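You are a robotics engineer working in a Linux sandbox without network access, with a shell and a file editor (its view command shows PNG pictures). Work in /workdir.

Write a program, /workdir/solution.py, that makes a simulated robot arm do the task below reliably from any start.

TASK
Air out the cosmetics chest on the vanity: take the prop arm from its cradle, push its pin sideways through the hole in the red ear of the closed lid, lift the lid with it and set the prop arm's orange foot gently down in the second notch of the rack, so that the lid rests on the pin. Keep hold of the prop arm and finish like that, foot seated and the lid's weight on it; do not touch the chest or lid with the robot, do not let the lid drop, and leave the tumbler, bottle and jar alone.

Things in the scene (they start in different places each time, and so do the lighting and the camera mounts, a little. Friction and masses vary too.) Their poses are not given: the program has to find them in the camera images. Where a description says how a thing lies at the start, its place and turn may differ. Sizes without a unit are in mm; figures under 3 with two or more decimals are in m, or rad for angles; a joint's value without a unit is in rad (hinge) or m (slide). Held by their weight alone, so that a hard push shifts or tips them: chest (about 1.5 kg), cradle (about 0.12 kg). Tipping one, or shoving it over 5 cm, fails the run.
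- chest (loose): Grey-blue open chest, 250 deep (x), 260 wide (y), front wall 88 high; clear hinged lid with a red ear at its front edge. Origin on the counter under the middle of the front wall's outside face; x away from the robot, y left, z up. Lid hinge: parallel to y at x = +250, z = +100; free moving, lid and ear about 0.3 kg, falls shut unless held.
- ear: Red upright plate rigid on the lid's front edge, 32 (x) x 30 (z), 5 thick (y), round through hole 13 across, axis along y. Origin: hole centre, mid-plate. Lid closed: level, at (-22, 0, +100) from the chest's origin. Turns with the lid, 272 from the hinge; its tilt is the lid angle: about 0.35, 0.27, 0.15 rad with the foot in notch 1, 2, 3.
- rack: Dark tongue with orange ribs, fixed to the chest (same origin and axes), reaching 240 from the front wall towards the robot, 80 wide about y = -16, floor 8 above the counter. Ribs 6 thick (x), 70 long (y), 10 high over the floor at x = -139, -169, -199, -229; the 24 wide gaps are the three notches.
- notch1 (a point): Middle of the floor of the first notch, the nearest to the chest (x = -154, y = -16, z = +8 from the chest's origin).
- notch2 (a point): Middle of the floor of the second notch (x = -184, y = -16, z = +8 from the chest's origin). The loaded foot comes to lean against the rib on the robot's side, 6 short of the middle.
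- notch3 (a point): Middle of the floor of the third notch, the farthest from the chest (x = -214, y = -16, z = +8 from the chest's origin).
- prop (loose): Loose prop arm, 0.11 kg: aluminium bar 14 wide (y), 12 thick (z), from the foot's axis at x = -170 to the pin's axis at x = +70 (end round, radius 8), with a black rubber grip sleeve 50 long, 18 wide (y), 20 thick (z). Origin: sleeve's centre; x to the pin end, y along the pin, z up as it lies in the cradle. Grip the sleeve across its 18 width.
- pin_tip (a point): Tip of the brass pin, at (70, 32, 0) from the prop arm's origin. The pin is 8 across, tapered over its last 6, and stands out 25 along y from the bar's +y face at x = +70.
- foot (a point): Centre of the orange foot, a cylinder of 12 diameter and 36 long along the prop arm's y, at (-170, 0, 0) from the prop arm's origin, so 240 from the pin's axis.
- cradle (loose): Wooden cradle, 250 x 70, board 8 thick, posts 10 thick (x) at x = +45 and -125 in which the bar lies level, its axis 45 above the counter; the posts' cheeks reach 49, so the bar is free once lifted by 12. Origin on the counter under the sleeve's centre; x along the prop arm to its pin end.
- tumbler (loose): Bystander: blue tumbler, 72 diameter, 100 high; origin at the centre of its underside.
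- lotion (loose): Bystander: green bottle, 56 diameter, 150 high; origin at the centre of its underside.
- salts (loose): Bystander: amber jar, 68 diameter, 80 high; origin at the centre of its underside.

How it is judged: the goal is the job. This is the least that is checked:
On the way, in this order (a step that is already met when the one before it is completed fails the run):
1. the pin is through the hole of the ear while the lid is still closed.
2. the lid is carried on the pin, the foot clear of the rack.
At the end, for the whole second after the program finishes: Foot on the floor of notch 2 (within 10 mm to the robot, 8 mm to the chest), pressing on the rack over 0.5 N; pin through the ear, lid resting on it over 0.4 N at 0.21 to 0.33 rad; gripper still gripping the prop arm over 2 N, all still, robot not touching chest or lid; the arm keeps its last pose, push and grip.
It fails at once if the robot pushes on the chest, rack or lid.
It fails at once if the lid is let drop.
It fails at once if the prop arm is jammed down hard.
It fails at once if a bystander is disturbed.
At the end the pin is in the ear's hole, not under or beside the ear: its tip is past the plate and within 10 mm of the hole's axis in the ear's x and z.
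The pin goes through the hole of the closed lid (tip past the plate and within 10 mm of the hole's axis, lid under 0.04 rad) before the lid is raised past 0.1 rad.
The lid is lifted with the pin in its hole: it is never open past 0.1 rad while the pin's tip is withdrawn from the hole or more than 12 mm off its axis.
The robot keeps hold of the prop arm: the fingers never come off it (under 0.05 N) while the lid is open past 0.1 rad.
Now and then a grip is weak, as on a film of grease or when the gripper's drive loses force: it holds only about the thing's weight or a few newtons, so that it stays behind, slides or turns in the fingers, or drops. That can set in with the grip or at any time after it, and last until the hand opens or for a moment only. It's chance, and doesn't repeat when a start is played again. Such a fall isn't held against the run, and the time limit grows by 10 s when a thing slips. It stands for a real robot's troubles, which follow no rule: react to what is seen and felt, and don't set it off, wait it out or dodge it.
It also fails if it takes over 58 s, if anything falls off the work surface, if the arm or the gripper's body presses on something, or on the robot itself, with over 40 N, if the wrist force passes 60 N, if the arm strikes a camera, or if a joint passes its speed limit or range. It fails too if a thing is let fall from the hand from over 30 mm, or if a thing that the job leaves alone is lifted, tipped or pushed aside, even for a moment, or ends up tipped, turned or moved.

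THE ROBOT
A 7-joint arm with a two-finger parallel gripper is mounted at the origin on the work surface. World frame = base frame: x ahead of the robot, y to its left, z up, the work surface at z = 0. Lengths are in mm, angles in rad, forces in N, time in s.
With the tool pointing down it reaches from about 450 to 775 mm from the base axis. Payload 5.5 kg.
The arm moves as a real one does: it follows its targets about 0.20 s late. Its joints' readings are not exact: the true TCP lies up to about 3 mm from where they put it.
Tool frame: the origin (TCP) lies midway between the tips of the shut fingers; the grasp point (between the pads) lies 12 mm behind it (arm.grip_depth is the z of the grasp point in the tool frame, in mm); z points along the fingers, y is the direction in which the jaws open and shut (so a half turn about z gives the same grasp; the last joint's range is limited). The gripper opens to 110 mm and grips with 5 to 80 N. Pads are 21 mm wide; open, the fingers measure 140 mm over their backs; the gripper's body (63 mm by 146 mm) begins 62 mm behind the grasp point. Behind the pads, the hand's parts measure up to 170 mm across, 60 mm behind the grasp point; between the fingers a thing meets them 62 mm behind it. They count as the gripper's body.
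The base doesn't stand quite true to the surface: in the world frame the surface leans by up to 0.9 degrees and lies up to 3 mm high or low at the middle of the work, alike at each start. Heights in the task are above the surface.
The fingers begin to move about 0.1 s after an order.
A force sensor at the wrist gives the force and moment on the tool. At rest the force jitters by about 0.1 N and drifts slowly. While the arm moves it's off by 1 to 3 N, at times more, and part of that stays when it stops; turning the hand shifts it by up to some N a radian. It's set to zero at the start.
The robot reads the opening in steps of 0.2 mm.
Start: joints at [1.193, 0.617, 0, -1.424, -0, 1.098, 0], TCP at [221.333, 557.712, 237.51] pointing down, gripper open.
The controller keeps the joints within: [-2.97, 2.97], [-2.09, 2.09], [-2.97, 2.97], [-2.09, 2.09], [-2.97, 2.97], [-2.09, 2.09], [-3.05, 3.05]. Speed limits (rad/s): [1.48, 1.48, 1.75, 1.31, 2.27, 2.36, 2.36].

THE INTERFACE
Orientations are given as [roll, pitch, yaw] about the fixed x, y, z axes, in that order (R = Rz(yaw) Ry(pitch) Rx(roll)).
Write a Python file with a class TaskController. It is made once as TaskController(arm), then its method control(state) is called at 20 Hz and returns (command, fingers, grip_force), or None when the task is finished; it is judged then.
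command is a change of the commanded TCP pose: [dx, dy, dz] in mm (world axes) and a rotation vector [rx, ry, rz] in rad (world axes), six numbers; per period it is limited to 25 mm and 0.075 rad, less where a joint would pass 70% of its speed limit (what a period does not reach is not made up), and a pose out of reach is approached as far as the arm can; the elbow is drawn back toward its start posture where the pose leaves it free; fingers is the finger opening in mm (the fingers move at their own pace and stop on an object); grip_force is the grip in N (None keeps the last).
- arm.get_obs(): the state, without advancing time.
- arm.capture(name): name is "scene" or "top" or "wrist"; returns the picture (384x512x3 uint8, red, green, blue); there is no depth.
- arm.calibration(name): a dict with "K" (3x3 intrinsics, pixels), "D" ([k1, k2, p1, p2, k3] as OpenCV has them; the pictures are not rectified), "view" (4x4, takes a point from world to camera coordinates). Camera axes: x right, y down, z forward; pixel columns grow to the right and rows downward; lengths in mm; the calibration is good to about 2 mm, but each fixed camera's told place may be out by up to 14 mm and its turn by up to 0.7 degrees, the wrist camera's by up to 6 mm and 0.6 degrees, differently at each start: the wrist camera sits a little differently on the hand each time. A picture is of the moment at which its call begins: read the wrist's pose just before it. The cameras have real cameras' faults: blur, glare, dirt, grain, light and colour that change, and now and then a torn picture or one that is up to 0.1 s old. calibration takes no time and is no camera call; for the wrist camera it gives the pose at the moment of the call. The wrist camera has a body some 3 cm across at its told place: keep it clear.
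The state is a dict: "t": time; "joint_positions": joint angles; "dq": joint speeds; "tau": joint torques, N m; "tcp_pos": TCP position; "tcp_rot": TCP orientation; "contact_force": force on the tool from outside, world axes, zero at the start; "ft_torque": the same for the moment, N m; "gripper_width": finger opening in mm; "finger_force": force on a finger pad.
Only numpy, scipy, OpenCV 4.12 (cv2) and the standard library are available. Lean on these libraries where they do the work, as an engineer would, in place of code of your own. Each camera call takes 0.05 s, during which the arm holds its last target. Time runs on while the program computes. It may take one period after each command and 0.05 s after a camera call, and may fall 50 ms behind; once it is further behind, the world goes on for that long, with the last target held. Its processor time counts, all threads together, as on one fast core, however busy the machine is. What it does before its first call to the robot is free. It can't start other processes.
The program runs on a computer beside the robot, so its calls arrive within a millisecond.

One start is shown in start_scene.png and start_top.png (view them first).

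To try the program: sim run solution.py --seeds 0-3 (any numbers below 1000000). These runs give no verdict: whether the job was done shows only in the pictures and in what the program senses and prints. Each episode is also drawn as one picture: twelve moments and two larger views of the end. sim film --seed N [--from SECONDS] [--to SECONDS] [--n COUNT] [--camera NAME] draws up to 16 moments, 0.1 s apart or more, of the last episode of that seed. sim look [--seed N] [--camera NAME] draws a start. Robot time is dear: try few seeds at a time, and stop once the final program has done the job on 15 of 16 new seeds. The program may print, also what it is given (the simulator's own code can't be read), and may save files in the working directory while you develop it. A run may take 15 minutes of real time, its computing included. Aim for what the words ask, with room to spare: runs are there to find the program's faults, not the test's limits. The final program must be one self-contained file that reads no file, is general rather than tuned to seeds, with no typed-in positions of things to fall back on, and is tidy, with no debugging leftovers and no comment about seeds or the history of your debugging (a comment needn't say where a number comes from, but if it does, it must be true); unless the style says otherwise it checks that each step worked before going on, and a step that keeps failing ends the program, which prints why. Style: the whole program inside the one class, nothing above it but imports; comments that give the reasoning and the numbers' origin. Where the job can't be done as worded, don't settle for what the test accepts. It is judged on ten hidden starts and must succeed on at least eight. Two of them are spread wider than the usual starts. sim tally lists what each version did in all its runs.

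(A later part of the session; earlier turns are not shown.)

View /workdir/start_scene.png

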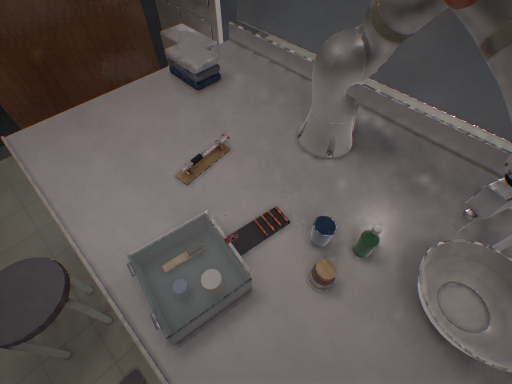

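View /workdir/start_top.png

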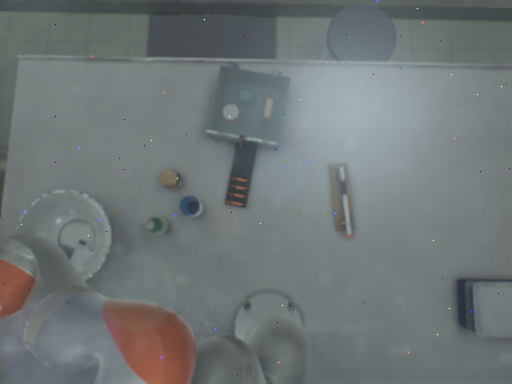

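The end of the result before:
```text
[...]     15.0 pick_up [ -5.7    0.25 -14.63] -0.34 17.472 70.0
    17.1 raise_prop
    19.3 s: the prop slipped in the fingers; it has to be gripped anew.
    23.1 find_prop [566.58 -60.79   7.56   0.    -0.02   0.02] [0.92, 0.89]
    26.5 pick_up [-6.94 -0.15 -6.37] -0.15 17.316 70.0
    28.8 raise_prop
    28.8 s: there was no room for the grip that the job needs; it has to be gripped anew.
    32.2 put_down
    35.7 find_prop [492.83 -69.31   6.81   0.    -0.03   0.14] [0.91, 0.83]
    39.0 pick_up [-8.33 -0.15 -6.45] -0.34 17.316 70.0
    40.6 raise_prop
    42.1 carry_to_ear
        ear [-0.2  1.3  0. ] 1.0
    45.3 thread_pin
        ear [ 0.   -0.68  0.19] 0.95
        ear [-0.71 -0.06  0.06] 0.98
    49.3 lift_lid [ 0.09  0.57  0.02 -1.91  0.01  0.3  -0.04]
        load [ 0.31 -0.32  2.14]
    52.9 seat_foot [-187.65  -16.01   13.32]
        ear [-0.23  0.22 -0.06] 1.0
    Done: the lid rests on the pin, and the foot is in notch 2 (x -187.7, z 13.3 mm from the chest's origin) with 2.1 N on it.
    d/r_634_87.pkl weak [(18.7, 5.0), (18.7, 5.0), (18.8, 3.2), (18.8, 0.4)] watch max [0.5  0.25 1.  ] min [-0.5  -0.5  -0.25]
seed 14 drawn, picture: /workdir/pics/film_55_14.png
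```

```bash
cd /workdir; grep -v 'self\.note(' dev.py > solution.py; awk 'length>112{print FILENAME": "FNR" "length}' solution.py; wc solution.py; sed -n 1,150p solution.py
```

```bash
cd /workdir; sed -n '200,222p;325,580p' solution.py
```

```bash
cd /workdir; sed -n '715,$p' solution.py
```

```text
  994  6940 56999 solution.py
import itertools

import cv2
import numpy as np
from scipy.ndimage import gaussian_filter1d, maximum_filter
from scipy.optimize import least_squares
from scipy.spatial.transform import Rotation


class TaskController:
    """Props the chest's lid open with the prop arm.  Units: mm, rad, N, s; poses are 4x4.

    The fixed cameras only say where to look.  The wrist camera then sees the chest and the prop
    from several sides, and one least-squares fit of their outlines gives both poses and the
    camera's true mount.  That is needed: the pin has 2.5 mm of play in the hole, while the told
    mount may be 6 mm out.  The job is a generator that yields one command per control period.
    """

    class Failed(Exception):
        """A step did not work and trying again will not help."""

    class BadGrip(Exception):
        """The prop has slipped, or is not held as the job needs it."""

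    # Chest frame, from the task's description.
    HINGE = np.array([250.0, 100.0])    # x, z
    EAR = np.array([-22.0, 0.0, 100.0])
    EAR_RADIUS = 272.0
    RACK_Y = -16.0                      # with the bar here the pin's tip is 13.5 past the plate
    RIB_EDGE = np.array([-172.0, 18.0])     # upper edge of notch 2 on the chest's side
    # The foot's axis when seated: floor 8 + radius 6 high.  It meets the robot-side rib at x = -190,
    # and from -185 on the sloping bar would lie on RIB_EDGE and hold the foot off the floor.
    SEAT = np.array([-187.5, 14.0])
    # Prop frame, from the task's description.
    PIN_X, FOOT_X = 70.0, -170.0

    # Weights on red, green, blue that make a part brighter than whatever is behind it.
    DARK, RED = (-0.33, -0.33, -0.33), (1.0, -1.0, 0.0)
    ORANGE, BRASS = (1.0, 0.0, -1.0), (0.6, 0.4, -1.0)
    ANY = "any"                         # bare metal may be lighter or darker than its background

    ENTRY_Y = -46.0                     # bar's y before threading: the pin's tip is 11.5 from the plate
    ENTRY_PITCH = 0.1                   # leaves the foot 50 above the ribs
    HOVER = 20.0                        # foot over its seat after the lift: 10 above the ribs

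    PERIOD = 0.05
    WRIST = 284.0                       # TCP to wrist centre, from the start pose and a KUKA iiwa 14's links
    GRIP = 70.0                         # friction alone keeps the long bar from turning in the pads

    def __init__(self, arm):
        cv2.setNumThreads(1)            # all threads' time is charged, so more of them gain nothing
        self.arm = arm
        self.parts = self.build_models()
        self.state = arm.get_obs()
        self.target = self.tcp()        # the commanded pose: the sum of the commands sent
        self.opening, self.grip = 110.0, self.GRIP
        self.lens = arm.calibration("wrist")
        self.told_mount = np.linalg.inv(self.lens["view"] @ self.tcp())
        self.mount = self.told_mount    # camera in the tool frame
        self.poses = {}                 # "chest" and "prop" in the world
        self.views, self.pad_edges, self.body_row = [], None, None
        self.cradle = None              # the prop's pose when it lies in its cradle
        self.held = None                # the prop in the tool frame
        self.as_gripped = None          # the same just after gripping
        self.mark_bias = np.zeros(3)    # seen less expected rows of the prop's marks just after gripping
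        self.foot_unsure = False
        self.load = None                # force on the seated foot
        self.threaded = self.lifting = False
        self.forces = []
        self.steps = self.job()

    def control(self, state):
        self.state = state
        self.forces.append(state["contact_force"])
        if self.as_gripped is not None and self.has_prop():
            self.poses["prop"] = self.tcp() @ self.as_gripped   # where to look for it if it falls
        try:
            return next(self.steps), self.opening, self.grip
        except StopIteration:
            x, _, z = self.pin_and_foot()[1]
            print(f"Done: the lid rests on the pin, and the foot is in notch 2 "
                  f"(x {x:.1f}, z {z:.1f} mm from the chest's origin) with {self.load:.1f} N on it.")
        except self.Failed as why:
            print(f"Giving up: {why}.")
        return None

    # ------------------------------------------------------------------ geometry

    @staticmethod
    def pose(shift=(0, 0, 0), turn=(0, 0, 0)):
        T = np.eye(4)
        T[:3, :3] = cv2.Rodrigues(np.array(turn, float))[0]
        T[:3, 3] = shift
        return T

    @staticmethod
    def apply(T, points):
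        return np.asarray(points) @ T[:3, :3].T + T[:3, 3]

    @staticmethod
    def difference(goal, start):
        """Shift and rotation vector, in the poses' common axes, that take start to goal."""
        turn = Rotation.from_matrix(goal[:3, :3] @ start[:3, :3].T).as_rotvec()
        return np.r_[goal[:3, 3] - start[:3, 3], turn]

    def displaced(self, start, step):
        T = self.pose(turn=step[3:]) @ start
        T[:3, 3] = start[:3, 3] + step[:3]
        return T

    def levelled(self, T):
        return self.pose(T[:3, 3], (0, 0, np.arctan2(T[1, 0], T[0, 0])))

    def hand_at(self, frame, place, roll=0.0, pitch=0.0, yaw=0.0):
        """Tool pose in a thing's frame; with no angles it points down, camera on the +x side."""
        turn = Rotation.from_euler("xyz", [roll, pitch, yaw]).as_rotvec()
        return frame @ self.pose(place, turn) @ self.pose(turn=(0, np.pi, 0))

    def tcp(self):
        state = self.arm.get_obs()
        return self.pose(state["tcp_pos"], Rotation.from_euler("xyz", state["tcp_rot"]).as_rotvec())

    @staticmethod
    def box(x, y, z):
        return np.array(list(itertools.product(x, y, z)), float)

    def build_models(self):
        """Each thing as convex parts: name -> (corners, colour, layer, weight).

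        A part hides the outlines of the parts in its own and lower layers.  Parts without a colour
        only hide; their sizes are generous estimates from wrist pictures, as is the radius of the
        pin's tip.  All other sizes are the task's.
        """
        def turned(x, *rings):
            angles = np.arange(16) * np.pi / 8
            return np.array([(x + r * np.cos(a), y, r * np.sin(a)) for y, r in rings for a in angles])

        chest = {
            # Its own shadow blurs the rack's outline, so it counts for little.
            "rack": (self.box((-240, 0), (-56, 24), (0, 8)), self.DARK, 0, 0.3),
            "body": (self.box((-8, 250), (-132, 132), (0, 104)), None, 2, 0),
            "bracket": (self.box((-7, 10), (-11, 11), (98, 108)), None, 3, 0),
            "ear": (self.box((-16, 16), (-2.5, 2.5), (-15, 15)) + self.EAR, self.RED, 3, 1.5)}
        for x in (-139, -169, -199, -229):      # the ribs' tops only: their sides are in shade
            chest[f"rib{x}"] = (self.box((x - 3, x + 3), (-51, 19), (18,)), self.ORANGE, 1, 0.7)
        # Layered for a camera on the pin's side of the sleeve.  Of the bar only the top counts:
        # its sides mirror what it lies on.
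        prop = {
            "foot": (turned(self.FOOT_X, (-18, 6), (18, 6)), self.ORANGE, 0, 1.0),
            "shank": (self.box((self.FOOT_X, -25), (-7, 7), (6,)), self.ANY, 0, 0.5),
```

```text
        # Per thing: its origin's height, and patches (x0, x1, y0, y1, dark, warm) painted in order.
        drawings = {
            "chest": (0, [(-270, 100, -100, 70, 0, 0), (-60, 100, -170, 170, 0, 0),
                          (0, 100, -130, 130, 0.5, -0.1), (-240, 0, -56, 24, 1, 0),
                          (-232, -136, -51, 19, 0.9, 0.7)]),
            "prop": (45, [(-190, 120, -60, 60, 0, 0), (-160, 90, -35, 35, 0.6, 1)])}
        u, v = np.meshgrid(*[np.arange(-36, 37) * cell] * 2)
        yaws = np.radians(np.arange(-75, 76, 5))    # both things lie with +x away from the robot
        found = {}
        for thing, (height, patches) in drawings.items():
            scores = np.zeros((len(plans), len(yaws), len(ys), len(xs)), np.float32)
            for k, yaw in enumerate(yaws):
                x, y = u * np.cos(yaw) + v * np.sin(yaw), v * np.cos(yaw) - u * np.sin(yaw)
                drawing, mask = np.zeros(u.shape + (2,), np.float32), np.zeros(u.shape, np.float32)
                for x0, x1, y0, y1, *look in patches:
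                    inside = (x > x0) & (x < x1) & (y > y0) & (y < y1)
                    drawing[inside], mask[inside] = look, 1
                drawing[mask > 0] -= drawing[mask > 0].mean(0)
                for n, plan in enumerate(plans):
                    scores[n, k] = self.correlation(plan, drawing, mask)
            # The top camera gives the place.  The other, which may disagree with it by a few cells,
            # only votes, so that glare in one picture cannot mislead.
            total = scores[0] + maximum_filter(scores[1], (3, 9, 9))

    def agreement(self, view, parts, pose, within=2):
        """Share of the outline that lies within so many pixels of an edge in the picture."""
        hits = self.edges(view, parts, pose, within + 1)["hit"]
        return hits.mean() if len(hits) >= 8 else 0.0

    def search(self, view, parts, guesses, span, step=2.0):
        """Of the guesses, each shifted by up to span in x and y, the one that fits best."""
        to_camera = np.linalg.inv(view["tool"] @ self.mount)
        step_pixels = step * self.lens["K"][0, 0] / (to_camera @ guesses[0])[2, 3]
        soft = cv2.GaussianBlur(view["picture"], (0, 0), 0.6 * step_pixels)
        slope = np.stack([cv2.Sobel(soft, -1, *order, scale=-0.125) for order in ((1, 0), (0, 1))], 2)
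        slopes = {colour: np.tensordot(slope, np.float32(self.DARK if colour is self.ANY else colour), 1)
                  for colour in {part[1] for part in parts.values()} - {None}}
        grid = list(itertools.product(np.arange(-span, span + 1, step), repeat=2))
        shifts = np.array(grid) @ np.eye(3)[:2]
        seen_shifts = np.float32(shifts @ to_camera[:3, :3].T)[:, None]
        best_score, best = -np.inf, guesses[0]
        for guess in guesses:
            points, _, normals, names = self.outline(view, parts, guess, spacing=8.0)
            points, score = np.float32(self.apply(to_camera @ guess, points)), np.zeros(len(shifts))
            for name in set(names):
                own, (_, colour, _, weight) = names == name, parts[name]
                places = np.float32(self.pixels(self.lens, points[own] + seen_shifts))
                found = cv2.remap(slopes[colour], places, None, cv2.INTER_NEAREST)
                fall = np.einsum("spc,pc->sp", found, np.float32(normals[own]))
                fall = np.abs(fall) if colour is self.ANY else fall
                # Saturation makes many faint edges count for more than a few strong ones.
                score += weight * (fall / (np.abs(fall) + 3)).sum(1)
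            if score.max() > best_score:
                best_score, best = score.max(), self.pose(shifts[score.argmax()]) @ guess
        return best

    def fit_one(self, view, parts, guess, sigmas, reaches=(7, 4, 3)):
        """A pose from one view; sigmas say how far the guess may be out, in the thing's axes."""
        to_camera, x = np.linalg.inv(view["tool"] @ self.mount), np.zeros(6)

        def posed(x):
            return guess @ self.pose(*(x * sigmas).reshape(2, 3))

        for reach in reaches:
            edges = self.edges(view, parts, posed(x), reach)
            x = least_squares(lambda x: np.r_[self.misfit(edges, to_camera @ posed(x)), x], x,
                              method="lm", ftol=1e-3).x
        return posed(x)

    def resting(self):
        """Height and pitch that the prop must have where it seems to lie, or None if not known."""
        if self.cradle is None or self.in_cradle(self.poses["prop"]):
            return 45.0, 0.0
        prop = np.linalg.inv(self.poses["chest"]) @ self.poses["prop"]
        if (self.apply(prop, [(0, 0, -10), (self.FOOT_X, 0, -6)])[:, 2] < 4.5).all():
            return 10.7, 4 / 145    # on the counter, on its foot and the sleeve's rear edge
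        return None

    def fit_all(self):
        """Fit the mount and the things' poses to all views."""
        things, newest = sorted({view["thing"] for view in self.views}), self.views[-1]["thing"]
        start = [self.told_mount] + [self.poses[thing] for thing in things]
        # The mount's sigmas are half its stated limits; the things are next to free.
        sigmas = np.repeat([3, 0.005] + [20, 0.2] * len(things), 3)

        def posed(x):
            mount, *poses = (T @ self.pose(*d) for T, d in zip(start, (x * sigmas).reshape(-1, 2, 3)))
            return mount, dict(zip(things, poses))

        def residuals(x):
            mount, poses = posed(x)
            flat = [poses["chest"][2, :2] / 0.01]       # the counter leans by up to 0.016 rad
            if "prop" in poses:
                pitch, roll, _, height = (np.linalg.inv(poses["chest"]) @ poses["prop"])[2]
                flat.append([(pitch - rest[1]) / 0.002, roll / 0.002, height - rest[0]] if rest
                            else [pitch / 0.1, roll / 0.02])
            seen = [self.misfit(v["edges"], np.linalg.inv(v["tool"] @ mount) @ poses[v["thing"]])
                    for v in self.views]
            return np.concatenate([x, self.misfit(self.pad_edges, np.linalg.inv(mount)), *flat, *seen])

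        x = np.zeros(len(sigmas))
        x[:6] = self.difference(np.linalg.inv(self.told_mount) @ self.mount, np.eye(4)) / sigmas[:6]
        for reach in (10, 5, 3, 3):
            for view in self.views:
                if view["thing"] == newest:
                    view["edges"] = self.edges(view, self.parts[newest], self.poses[newest],
                                               reach if view is self.views[-1] else 3)
            rest = self.resting()
            x = least_squares(residuals, x, max_nfev=2).x
            self.mount, poses = posed(x)
            self.poses.update(poses)

    def find_pads(self, view):
        """The open pads tie the camera to the place where the fingers will really close."""
        view, parts = dict(view, tool=np.eye(4), hiding=[]), self.parts["pads"]
        pads = self.search(view, parts, [np.eye(4)], 9, step=1.0)
        pads = self.fit_one(view, parts, pads, [3, 3, 3, 0, 0, 0])
        self.pad_edges = self.edges(view, parts, pads, 3)
        self.mount = np.linalg.inv(pads) @ self.mount
        # The gripper's body starts at the one edge below the fingertips that spans the picture.
        first = int(self.pad_edges["pixels"][:, 1].min()) + 30
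        self.body_row = first + np.median(np.abs(np.diff(view["raw"][first:].mean(2), axis=0)), 1).argmax()

    # ------------------------------------------------------------------ motion

    def command(self, pose):
        step = self.difference(pose, self.target)
        self.target = pose
        return step

    def wait(self, seconds):
        for _ in range(round(seconds / self.PERIOD)):
            yield np.zeros(6)

    def settle(self):
        """Wait until the arm, which runs 0.2 s late, has come to rest."""
        yield from self.wait(0.15)
        for _ in range(20):
            before = self.tcp()
            yield np.zeros(6)
            step = self.difference(self.tcp(), before)
            if np.linalg.norm(step[:3]) < 0.12 and np.linalg.norm(step[3:]) < 0.0005:
                break
        # What the joints' speed limit swallowed is not made up, so take the commanded pose afresh.
        if self.distance(self.target, self.tcp()) > 0.8:
            self.target = self.tcp()

    def distance(self, a, b):
        """How far two poses differ, turns counted at the foot's distance from the hand."""
        step = self.difference(a, b)
        return np.linalg.norm(step[:3]) - self.FOOT_X * np.linalg.norm(step[3:])

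    def force(self, periods=3):
        return np.mean(self.forces[-periods:], 0)

    def ramp(self, seconds):
        """Shares of a path, one per period, starting and ending at rest."""
        u = np.linspace(0, 1, int(max(seconds, 0.25) / self.PERIOD) + 2)[1:]
        return u * u * (3 - 2 * u)

    def line(self, goal, speed):
        """Poses from the commanded one to goal.  Turning at a mean 0.7 rad/s keeps the joints
        under the controller's speed cap."""
        step = self.difference(goal, self.target)
        seconds = max(np.linalg.norm(step[:3]) / speed, np.linalg.norm(step[3:]) / 0.7)
        return [self.displaced(self.target, share * step) for share in self.ramp(seconds)]

    def follow(self, path, limit, watch=False):
        """Run a path and come to rest.  Returns False if it was cut short because the force changed
        by more than limit.  With watch, a slip of the prop stops it too and is raised."""
        before, clear = self.force(), True
        for k, pose in enumerate(path + [path[-1]] * 2):
            yield self.command(pose)
            slipped = watch and not self.grip_holds(look=k % 6 == 5)
            clear = np.linalg.norm(self.force(2) - before) < limit
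            if slipped or not clear:
                yield self.command(self.tcp())      # take back the lead that the target has
                if slipped:
                    yield from self.settle()
                    raise self.BadGrip("the prop slipped in the fingers")
                break
        yield from self.settle()
        return clear

    def move(self, goal, speed=240.0, tolerance=1.0, watch=False):
        """A straight move through free space.  10 N is well over the sensor's error in motion."""
        for _ in range(3):
            if not (yield from self.follow(self.line(goal, speed), 10.0, watch)):
                if watch and not self.grip_holds():
                    raise self.BadGrip("the prop slipped and touched something")
                raise self.Failed("the hand met something where the way should be free")
            if self.distance(goal, self.tcp()) < tolerance:
                return
        raise self.Failed(f"the arm cannot reach {goal[:3, 3].round()}")

    # ------------------------------------------------------------------ finding the things

    def add_view(self, view, thing):
        """Take a view into the fit; returns how well the thing's outline then lies on edges."""
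        self.views.append(dict(view, thing=thing))
        self.fit_all()
        return self.agreement(view, self.parts[thing], self.poses[thing])

    def turns(self, pose, most, step):
        return [pose @ self.pose(turn=(0, 0, yaw)) for yaw in np.arange(-most, most + 1e-6, step)]

    def find_chest(self, candidates):
        for guess in candidates:
            self.views, self.mount = [], self.told_mount
            # The fingers stay over 160 high in these views: the tallest bystander is 150.
            yield from self.move(self.hand_at(guess, (-100, -10, 200)), tolerance=20)
            view = self.photograph()
            self.find_pads(view)
            self.poses["chest"] = self.search(view, self.parts["chest"], self.turns(guess, 0.18, 0.03), 45, 2.5)
            if self.add_view(view, "chest") < 0.6:
                continue
            # Turning the hand between views is what tells the mount's error from the chest's place.
            for stand in (((-75, 30, 185), -0.25, -0.1, 0.4), ((-60, -45, 180), 0.25, 0.2, -0.4)):
                yield from self.move(self.hand_at(self.levelled(self.poses["chest"]), *stand), tolerance=20)
                self.add_view(self.photograph(), "chest")
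            if np.mean([self.agreement(v, self.parts["ear"], self.poses["chest"]) for v in self.views]) > 0.5:
                return
        raise self.Failed("the chest and its ear were not found")

    def find_prop(self, candidates):
        """candidates are pairs: a pose to look at, and whether to search widely around it."""
        parts = self.parts["prop"]
        for guess, wide in candidates:
            self.views = [view for view in self.views if view["thing"] != "prop"]
            self.opening = 110.0
            # Close to the base the hand leans outwards, to keep the elbow off its stop.
            lean = np.clip((510 - np.hypot(*guess[:2, 3])) / 400, 0, 0.4)
            above = (-40 + 150 * lean, 0, (220 if wide else 185) - guess[2, 3])
            yield from self.move(self.hand_at(guess, above, pitch=lean), tolerance=20)
            view = self.photograph()
            if wide:    # on the counter, on the rack's ribs or in the cradle
                guesses = [turned for z in (10, 25, 45)
                           for turned in self.turns(self.pose((0, 0, z - guess[2, 3])) @ guess, 0.6, 0.06)]
                found = self.search(view, parts, guesses, 90, 5.0)
                found = self.search(view, parts, [self.pose((0, 0, z)) @ turned for z in (-8, 0, 8)
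                                                  for turned in self.turns(found, 0.06, 0.02)], 12)
            else:
                found = self.search(view, parts, self.turns(guess, 0.18, 0.03), 45, 2.5)
            self.poses["prop"] = found
            if self.add_view(view, "prop") > 0.5:
                prop = self.levelled(self.poses["prop"])
                aside = (-20 + 100 * lean, -20, 155 - prop[2, 3])
                yield from self.move(self.hand_at(prop, aside, 0.3, lean), tolerance=20)
                if self.add_view(self.photograph(), "prop") > 0.5:
                    return
        raise self.Failed("the prop arm was not found lying the right way up")

    # ------------------------------------------------------------------ gripping

    def clearance(self, tool):
        """Least distance from the gripper's body and the wrist camera to the chest and its ear."""
        body = self.box(np.linspace(-32, 32, 5), np.linspace(-75, 75, 11), (-73,))
        camera = self.mount[:3, 3] + self.box(*[(-17, 0, 17)] * 3)
        points = self.apply(np.linalg.inv(self.poses["chest"]) @ tool, np.r_[body, camera])
        solids = [self.parts["chest"][name][0] for name in ("body", "ear")]
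        return min(np.linalg.norm(points - np.clip(points, solid.min(0), solid.max(0)), axis=1).min()
                   for solid in solids)

    def wrist_radius(self, tool):
        return np.hypot(*self.apply(tool, (0, 0, -self.WRIST))[:2])

    def can_finish(self, held):
        """Held like this, are the pads well on the sleeve, is there room at the ear, and can the
        arm reach both ear and seat?"""
        at_ear, seated = (self.prop_for(*angles) @ np.linalg.inv(held)
                          for angles in ((0, self.ENTRY_PITCH), self.angles_for_foot(self.SEAT)))
        shallow = self.apply(np.linalg.inv(held), (0, 0, self.arm.grip_depth))[2]
        # The stated reach ends at 775; the elbow meets its stop with the wrist at about 410.
        return (shallow < 12 and self.clearance(at_ear) > 10
                and self.wrist_radius(at_ear) < 770 and self.wrist_radius(seated) > 430)

    def in_cradle(self, prop):
        off = np.linalg.inv(self.cradle) @ prop
        return (np.abs(off[:3, 3]) < (25, 15, 12)).all() and (np.abs(off[1:3, 0]) < (0.12, 0.05)).all()
```

```text
        sure = doubt < 5 and self.agreement(view, self.parts["carried"], view["tool"] @ posed(x), 4) > 0.45
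        self.held = posed(x) if sure else rough
        self.foot_unsure = True
        return sure

    def still_usable(self):
        """After a slip: can the job go on with the prop as it now sits in the hand?"""
        return (self.has_prop() and self.find_in_hand() and self.grip_holds(look=False)
                and self.can_finish(self.held) and abs(self.difference(self.held, self.as_gripped)[4]) < 0.3)

    # ------------------------------------------------------------------ pin, lid and foot

    def pin_and_foot(self, tool=None):
        """Where the pin's and the foot's axes cross the bar, in the chest's frame."""
        tool = self.tcp() if tool is None else tool
        return self.apply(np.linalg.inv(self.poses["chest"]) @ tool @ self.held,
                          [(self.PIN_X, 0, 0), (self.FOOT_X, 0, 0)])

    def angles(self, pin, foot):
        """The pin's angle about the hinge and the prop's pitch, from (x, z) points."""
        return np.array([np.arctan2(pin[1] - self.HINGE[1], self.HINGE[0] - pin[0]),
                         np.arctan2(pin[1] - foot[1], pin[0] - foot[0])])

    def angles_now(self):
        return self.angles(*self.pin_and_foot(self.target)[:, ::2])

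    def angles_for_foot(self, foot):
        """The angles for a given foot, with the pin on the ear's circle (the upper crossing)."""
        length, to_hinge = self.PIN_X - self.FOOT_X, self.HINGE - foot
        gap = np.linalg.norm(to_hinge)
        pitch = (np.arctan2(to_hinge[1], to_hinge[0])
                 + np.arccos((length ** 2 + gap ** 2 - self.EAR_RADIUS ** 2) / (2 * length * gap)))
        return self.angles(foot + length * np.array([np.cos(pitch), np.sin(pitch)]), foot)

    def prop_for(self, lid_angle, pitch, y=RACK_Y):
        x, z = self.HINGE + self.EAR_RADIUS * np.array([-np.cos(lid_angle), np.sin(lid_angle)])
        return self.poses["chest"] @ self.pose((x, y, z), (0, -pitch, 0)) @ self.pose((-self.PIN_X, 0, 0))

    def tool_for(self, lid_angle, pitch, y=RACK_Y):
        return self.prop_for(lid_angle, pitch, y) @ np.linalg.inv(self.held)

    def swing(self, angles):
        """A path that keeps the pin on the ear's circle, the lid turning at a mean 0.13 rad/s."""
        start = self.angles_now()
        off = self.difference(self.target, self.tool_for(*start))
        seconds = np.abs((angles - start) / (0.13, 0.25)).max()
        return [self.displaced(self.tool_for(*(start + share * (angles - start))), (1 - share) * off)
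                for share in self.ramp(seconds)]

    def see_ear(self, lid_angle, span=3, sigma_z=1.0):
        """The lid's pose (the chest's frame, turned with it) from the ear seen close by, or None
        if the ear is not within span of where that lid angle puts it."""
        hinge, parts = np.insert(self.HINGE, 1, 0), self.parts["ear"]
        expected = self.poses["chest"] @ self.pose(hinge, (0, lid_angle, 0)) @ self.pose(-hinge)
        for _ in range(3):
            view = self.photograph()
            view["hiding"] += [self.apply(self.held, self.parts["prop"][name][0])
                               for name in ("pin", "head", "neck")]
            found = self.search(view, parts, [expected], span, 1.0)
            found = self.fit_one(view, parts, found, [2, 2, sigma_z, 0, 0, 0])
            # The ear's shaded side can vanish against the dark rack, and with it half the outline.
            if self.agreement(view, parts, found, 4) > 0.4:
                return found
        return None

    def lid_is_on_pin(self):
        """A lid that hangs on the pin is lower than it by the hole's 2.5 of play."""
        return self.see_ear(self.angles_now()[0] - 2.5 / self.EAR_RADIUS) is not None

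    def raise_prop(self):
        """Straight up until the foot clears the cradle's cheeks, then back if it is beside the chest."""
        rise = 75 - self.pin_and_foot()[:, 2].min()
        if rise > 3:
            yield from self.move(self.pose((0, 0, rise)) @ self.target, 75, tolerance=3, watch=True)
        too_far = self.pin_and_foot()[0, 0] - self.EAR[0]
        if too_far > 0:
            back = self.pose(-(too_far + 12) * self.poses["chest"][:3, 0]) @ self.target
            yield from self.move(back, 80, tolerance=3, watch=True)
        if not self.grip_holds():
            raise self.BadGrip("the prop did not come up with the hand")

    def carry_to_ear(self):
        if self.pin_and_foot()[1, 2] < 60:      # a slip has let the foot sink towards the cheeks
            yield from self.raise_prop()
        yield from self.move(self.tool_for(0, self.ENTRY_PITCH, self.ENTRY_Y), 140, watch=True)

    def thread_pin(self):
        # Height is what the camera judges worst, so a blocked pin tries lower and higher next.
        for rise in (0, -2.5, 2.5, -5, 5):
            if not self.grip_holds():
                raise self.BadGrip("the prop moved in the fingers before the ear")
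            # Seen from beside the pin, the ear is placed free of the arm's own error.  Its height is
            # known better from the earlier views; a blocked try may have nudged the chest.
            chest = self.see_ear(0, span=14, sigma_z=0)
            if chest is None:
                raise self.Failed("the ear is not seen beside the pin")
            self.poses["chest"] = chest
            entry, through = (self.tool_for(rise / self.EAR_RADIUS, self.ENTRY_PITCH, y)
                              for y in (self.ENTRY_Y + 5, self.RACK_Y))
            yield from self.move(entry, 20, watch=True)
            # A sideways push of under 3 N on the ear can slew the chest, so stop well short of that.
            if (yield from self.follow(self.line(through, 13), 1.4)):
                self.threaded = True
                return
            yield from self.follow(self.line(entry, 30), np.inf)
        raise self.Failed("the pin does not go through the ear")

    def lift_lid(self):
        if not self.grip_holds():
            raise self.BadGrip("the prop moved in the fingers at the ear")
        self.lifting = True
        # First to 0.06 rad only, to see the ear come along while a mistake is still harmless.
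        stages = [(0.06, self.ENTRY_PITCH + 0.1)] if self.angles_now()[0] < 0.05 else []
        for angles in stages + [self.angles_for_foot(self.SEAT + (0, self.HOVER))]:
            if not (yield from self.follow(self.swing(angles), 8.0, watch=True)):
                raise self.BadGrip("the lid resists being lifted")
            if self.distance(self.tool_for(*angles), self.tcp()) > 10:
                raise self.Failed("the arm cannot follow the lid's arc")
            if not self.lid_is_on_pin():
                raise self.BadGrip("the ear did not come along with the pin")

    def support(self, free, periods=3):
        """The force that the rack has taken over since it was free, in the chest's axes."""
        return (self.force(periods) - free) @ self.poses["chest"][:3, :3]

    def touch_down(self, seat, step):
        """Lower the foot towards seat, by step a period, until the rack is felt.  Returns the
        force from before and the foot's height over the seat at the touch."""
        hover = self.angles_for_foot(seat + (0, self.HOVER))
        if self.distance(self.tool_for(*hover), self.target) > 1:
            yield from self.follow(self.swing(hover), 12.0)
        if not self.grip_holds():
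            raise self.BadGrip("the prop moved in the fingers over the rack")
        free = self.force()
        # Only 3 mm/s near the floor, where the contact gains some 7 N a millimetre.
        for height in np.r_[np.arange(self.HOVER, 2.5, -step), np.arange(2.5, -9, -0.15)]:
            yield self.command(self.tool_for(*self.angles_for_foot(seat + (0, height))))
            if np.hypot(*self.support(free, 1)[::2]) > 2 and np.hypot(*self.support(free, 2)[::2]) > 1.4:
                break
        height = self.pin_and_foot()[1, 2] - seat[1]
        yield self.command(self.tcp())
        yield from self.wait(0.45)
        return free, height

    def feel_rib(self):
        """The camera cannot see the foot.  If its place is in doubt, lower it 8 too near the chest,
        so that the bar comes to lie on the rib's edge, and correct the prop's turn by that."""
        yield from self.touch_down(self.SEAT + (8, 0), 0.4)
        x, _, z = self.apply(np.linalg.inv(self.tcp() @ self.held) @ self.poses["chest"],
                             np.insert(self.RIB_EDGE, 1, self.RACK_Y))
        turn = (z + 6) / (self.PIN_X - x)       # the bar's underside is at z = -6
        self.held = self.held @ self.pose((self.PIN_X, 0, 0), (0, turn, 0)) @ self.pose((-self.PIN_X, 0, 0))
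        self.mark_bias = np.nan_to_num(self.mark_offsets(self.photograph(), self.held))
        self.foot_unsure = False

    def load_foot(self, free):
        """Left to themselves, prop and lid would put some 3 N on the foot: press about that hard.
        Returns the load, or None if there is none or if it leans back as the rib's edge makes it."""
        for _ in range(8):
            along, _, load = self.support(free)
            if 1.8 < load < 4.5:
                return load if along > -0.25 * load else None
            yield self.command(self.pose((0, 0, np.clip((load - 3) / 8, -0.3, 0.3))) @ self.target)
            yield from self.wait(0.4)
        return None

    def seat_foot(self):
        for _ in range(3):
            if self.foot_unsure:
                yield from self.feel_rib()
            free, height = yield from self.touch_down(self.SEAT, 0.7)
            # On a rib the round foot would stop at least 4 above the floor.
            self.load = (yield from self.load_foot(free)) if abs(height) < 3 else None
            if not self.grip_holds():
                # It slipped on the way down.  That does no harm if the foot is in the notch.
                if not (self.has_prop() and self.find_in_hand() and self.load
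                        and (np.abs(self.pin_and_foot()[1, ::2] - self.SEAT) < (6, 4)).all()):
                    raise self.BadGrip("the prop slipped as the foot came down")
            if self.load:
                return
            self.foot_unsure = True
        raise self.Failed("the foot does not come to rest on the floor of notch 2")

    def check_result(self):
        if not (self.has_prop() and self.state["finger_force"] > 2.5):
            raise self.BadGrip("the grip gave out with the foot seated")
        if abs(self.pin_and_foot()[1, 0] - self.SEAT[0]) > 6:
            raise self.Failed("the foot is not at notch 2")
        if not self.lid_is_on_pin():
            raise self.Failed("the lid is not seen resting on the pin")

    # ------------------------------------------------------------------ starting over after a slip

    def unthread(self):
        """Shut the lid on the pin and draw the pin out; only then may the hand open."""
        x, _, z = self.pin_and_foot()[1]
        if x > -240 and z < self.SEAT[1] + self.HOVER - 3:     # first lift the foot from between the ribs
            over = self.angles_for_foot(np.array([x, self.SEAT[1] + self.HOVER]))
            yield from self.follow(self.swing(over), 10.0)
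        angles = (0.0, min(self.angles_now()[1], self.ENTRY_PITCH))
        yield from self.follow(self.swing(angles), 8.0)
        if self.see_ear(0, span=10) is None:
            raise self.Failed("the prop slipped and the lid could not be shut again")
        out = self.pose((self.ENTRY_Y - self.RACK_Y) * self.poses["chest"][:3, 1]) @ self.target
        if not (yield from self.follow(self.line(out, 40), 8.0)):
            raise self.Failed("the prop slipped and its pin is stuck in the ear")

    def put_down(self):
        """Lay the prop back in the cradle if it is still over it and was well gripped there, else
        between cradle and rack.  If it has turned, its low end lands first and turns it level again."""
        now, chest = self.levelled(self.target @ self.as_gripped), self.poses["chest"]
        ends = [(self.PIN_X, 0, 0), (self.FOOT_X, 0, 0)]
        sideways = self.apply(np.linalg.inv(self.levelled(self.cradle)) @ now, ends)[:, 1]
        if np.abs(sideways).max() < 4 and self.can_finish(self.as_gripped):
            place = self.pose((0, 0, 2)) @ self.cradle
        else:
            # At x = -160 a leaning hand's camera clears the chest.  At y = -100 pin and fingers
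            # clear the rack, and 75 from its axis they clear the cradle.  The sleeve stays 5 above
            # the counter, as it may have slid down in the pads.
            x, y, _ = self.apply(np.linalg.inv(chest), now[:3, 3])
            beside = self.apply(np.linalg.inv(chest) @ self.cradle, ends)[:, 1].max() + 75
            place = chest @ self.pose((min(x, -160), min(max(y, beside), -100), 15))
            short = 435 - self.wrist_radius(place @ np.linalg.inv(self.as_gripped))
            place = place @ self.pose((np.clip(short, 0, 55), 0, 0))
        down = place @ np.linalg.inv(self.as_gripped)
        tips = self.apply(np.linalg.inv(chest) @ down, [(-10.5, 0, 0), (10.5, 0, 0)])
        down[2, 3] += max(4 - tips[:, 2].min(), 0)
        gap = self.difference(self.target, down)
        if np.hypot(*gap[:2]) > 8:      # go up a little on the way, so that a low foot does not drag
            over = self.pose((0, 0, max(gap[2] + 15, 60))) @ down
            yield from self.move(over, 100, tolerance=5)
        if self.target[2, 3] > down[2, 3] + 15:
            yield from self.follow(self.line(self.pose((0, 0, 10)) @ down, 70), 10.0)
        self.grip = 6.0                 # so that the prop yields rather than being pressed down
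        yield from self.follow(self.line(down, 22), 4.0)

    def start_over(self):
        if self.threaded and self.has_prop():
            yield from self.unthread()
        self.threaded = self.lifting = False
        if self.has_prop():
            yield from self.put_down()
        dropped = not self.has_prop()
        self.opening = 36.0
        yield from self.wait(0.2)
        yield from self.move(self.pose((0, 0, max(110 - self.target[2, 3], 30))) @ self.target, tolerance=20)
        last = self.levelled(self.poses["prop"])
        yield from self.find_prop([(last, dropped)] + [(last @ self.pose((0, y, 0)), True) for y in (50, -50)])

    # ------------------------------------------------------------------ the job

    def despite_slips(self, step):
        """Run a step, taking it up again after a slip that has left the prop usable."""
        for tries_left in (2, 1, 0):
            try:
                return (yield from step())
            except self.BadGrip as why:
                if not (self.still_usable() and tries_left):
                    raise
                print(f"{self.state['t']:.1f} s: {why}; it is still usable, going on.")

    def job(self):
        rough = self.rough_poses()      # now, while the arm is out of the fixed cameras' way
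        yield from self.find_chest(rough["chest"])
        yield from self.find_prop([(rough["prop"][0], False)] + [(pose, True) for pose in rough["prop"]])
        for attempt in range(4):
            if attempt:
                yield from self.start_over()
            try:
                yield from self.pick_up()
                yield from self.despite_slips(self.raise_prop)
                if not self.can_finish(self.held):
                    raise self.BadGrip("there was no room for the grip that the job needs")
                for step in (self.carry_to_ear, self.thread_pin, self.lift_lid, self.seat_foot):
                    yield from self.despite_slips(step)
                self.check_result()
                return
            except self.BadGrip as why:
                print(f"{self.state['t']:.1f} s: {why}; it has to be gripped anew.")
        raise self.Failed("four grips running did not hold")
```

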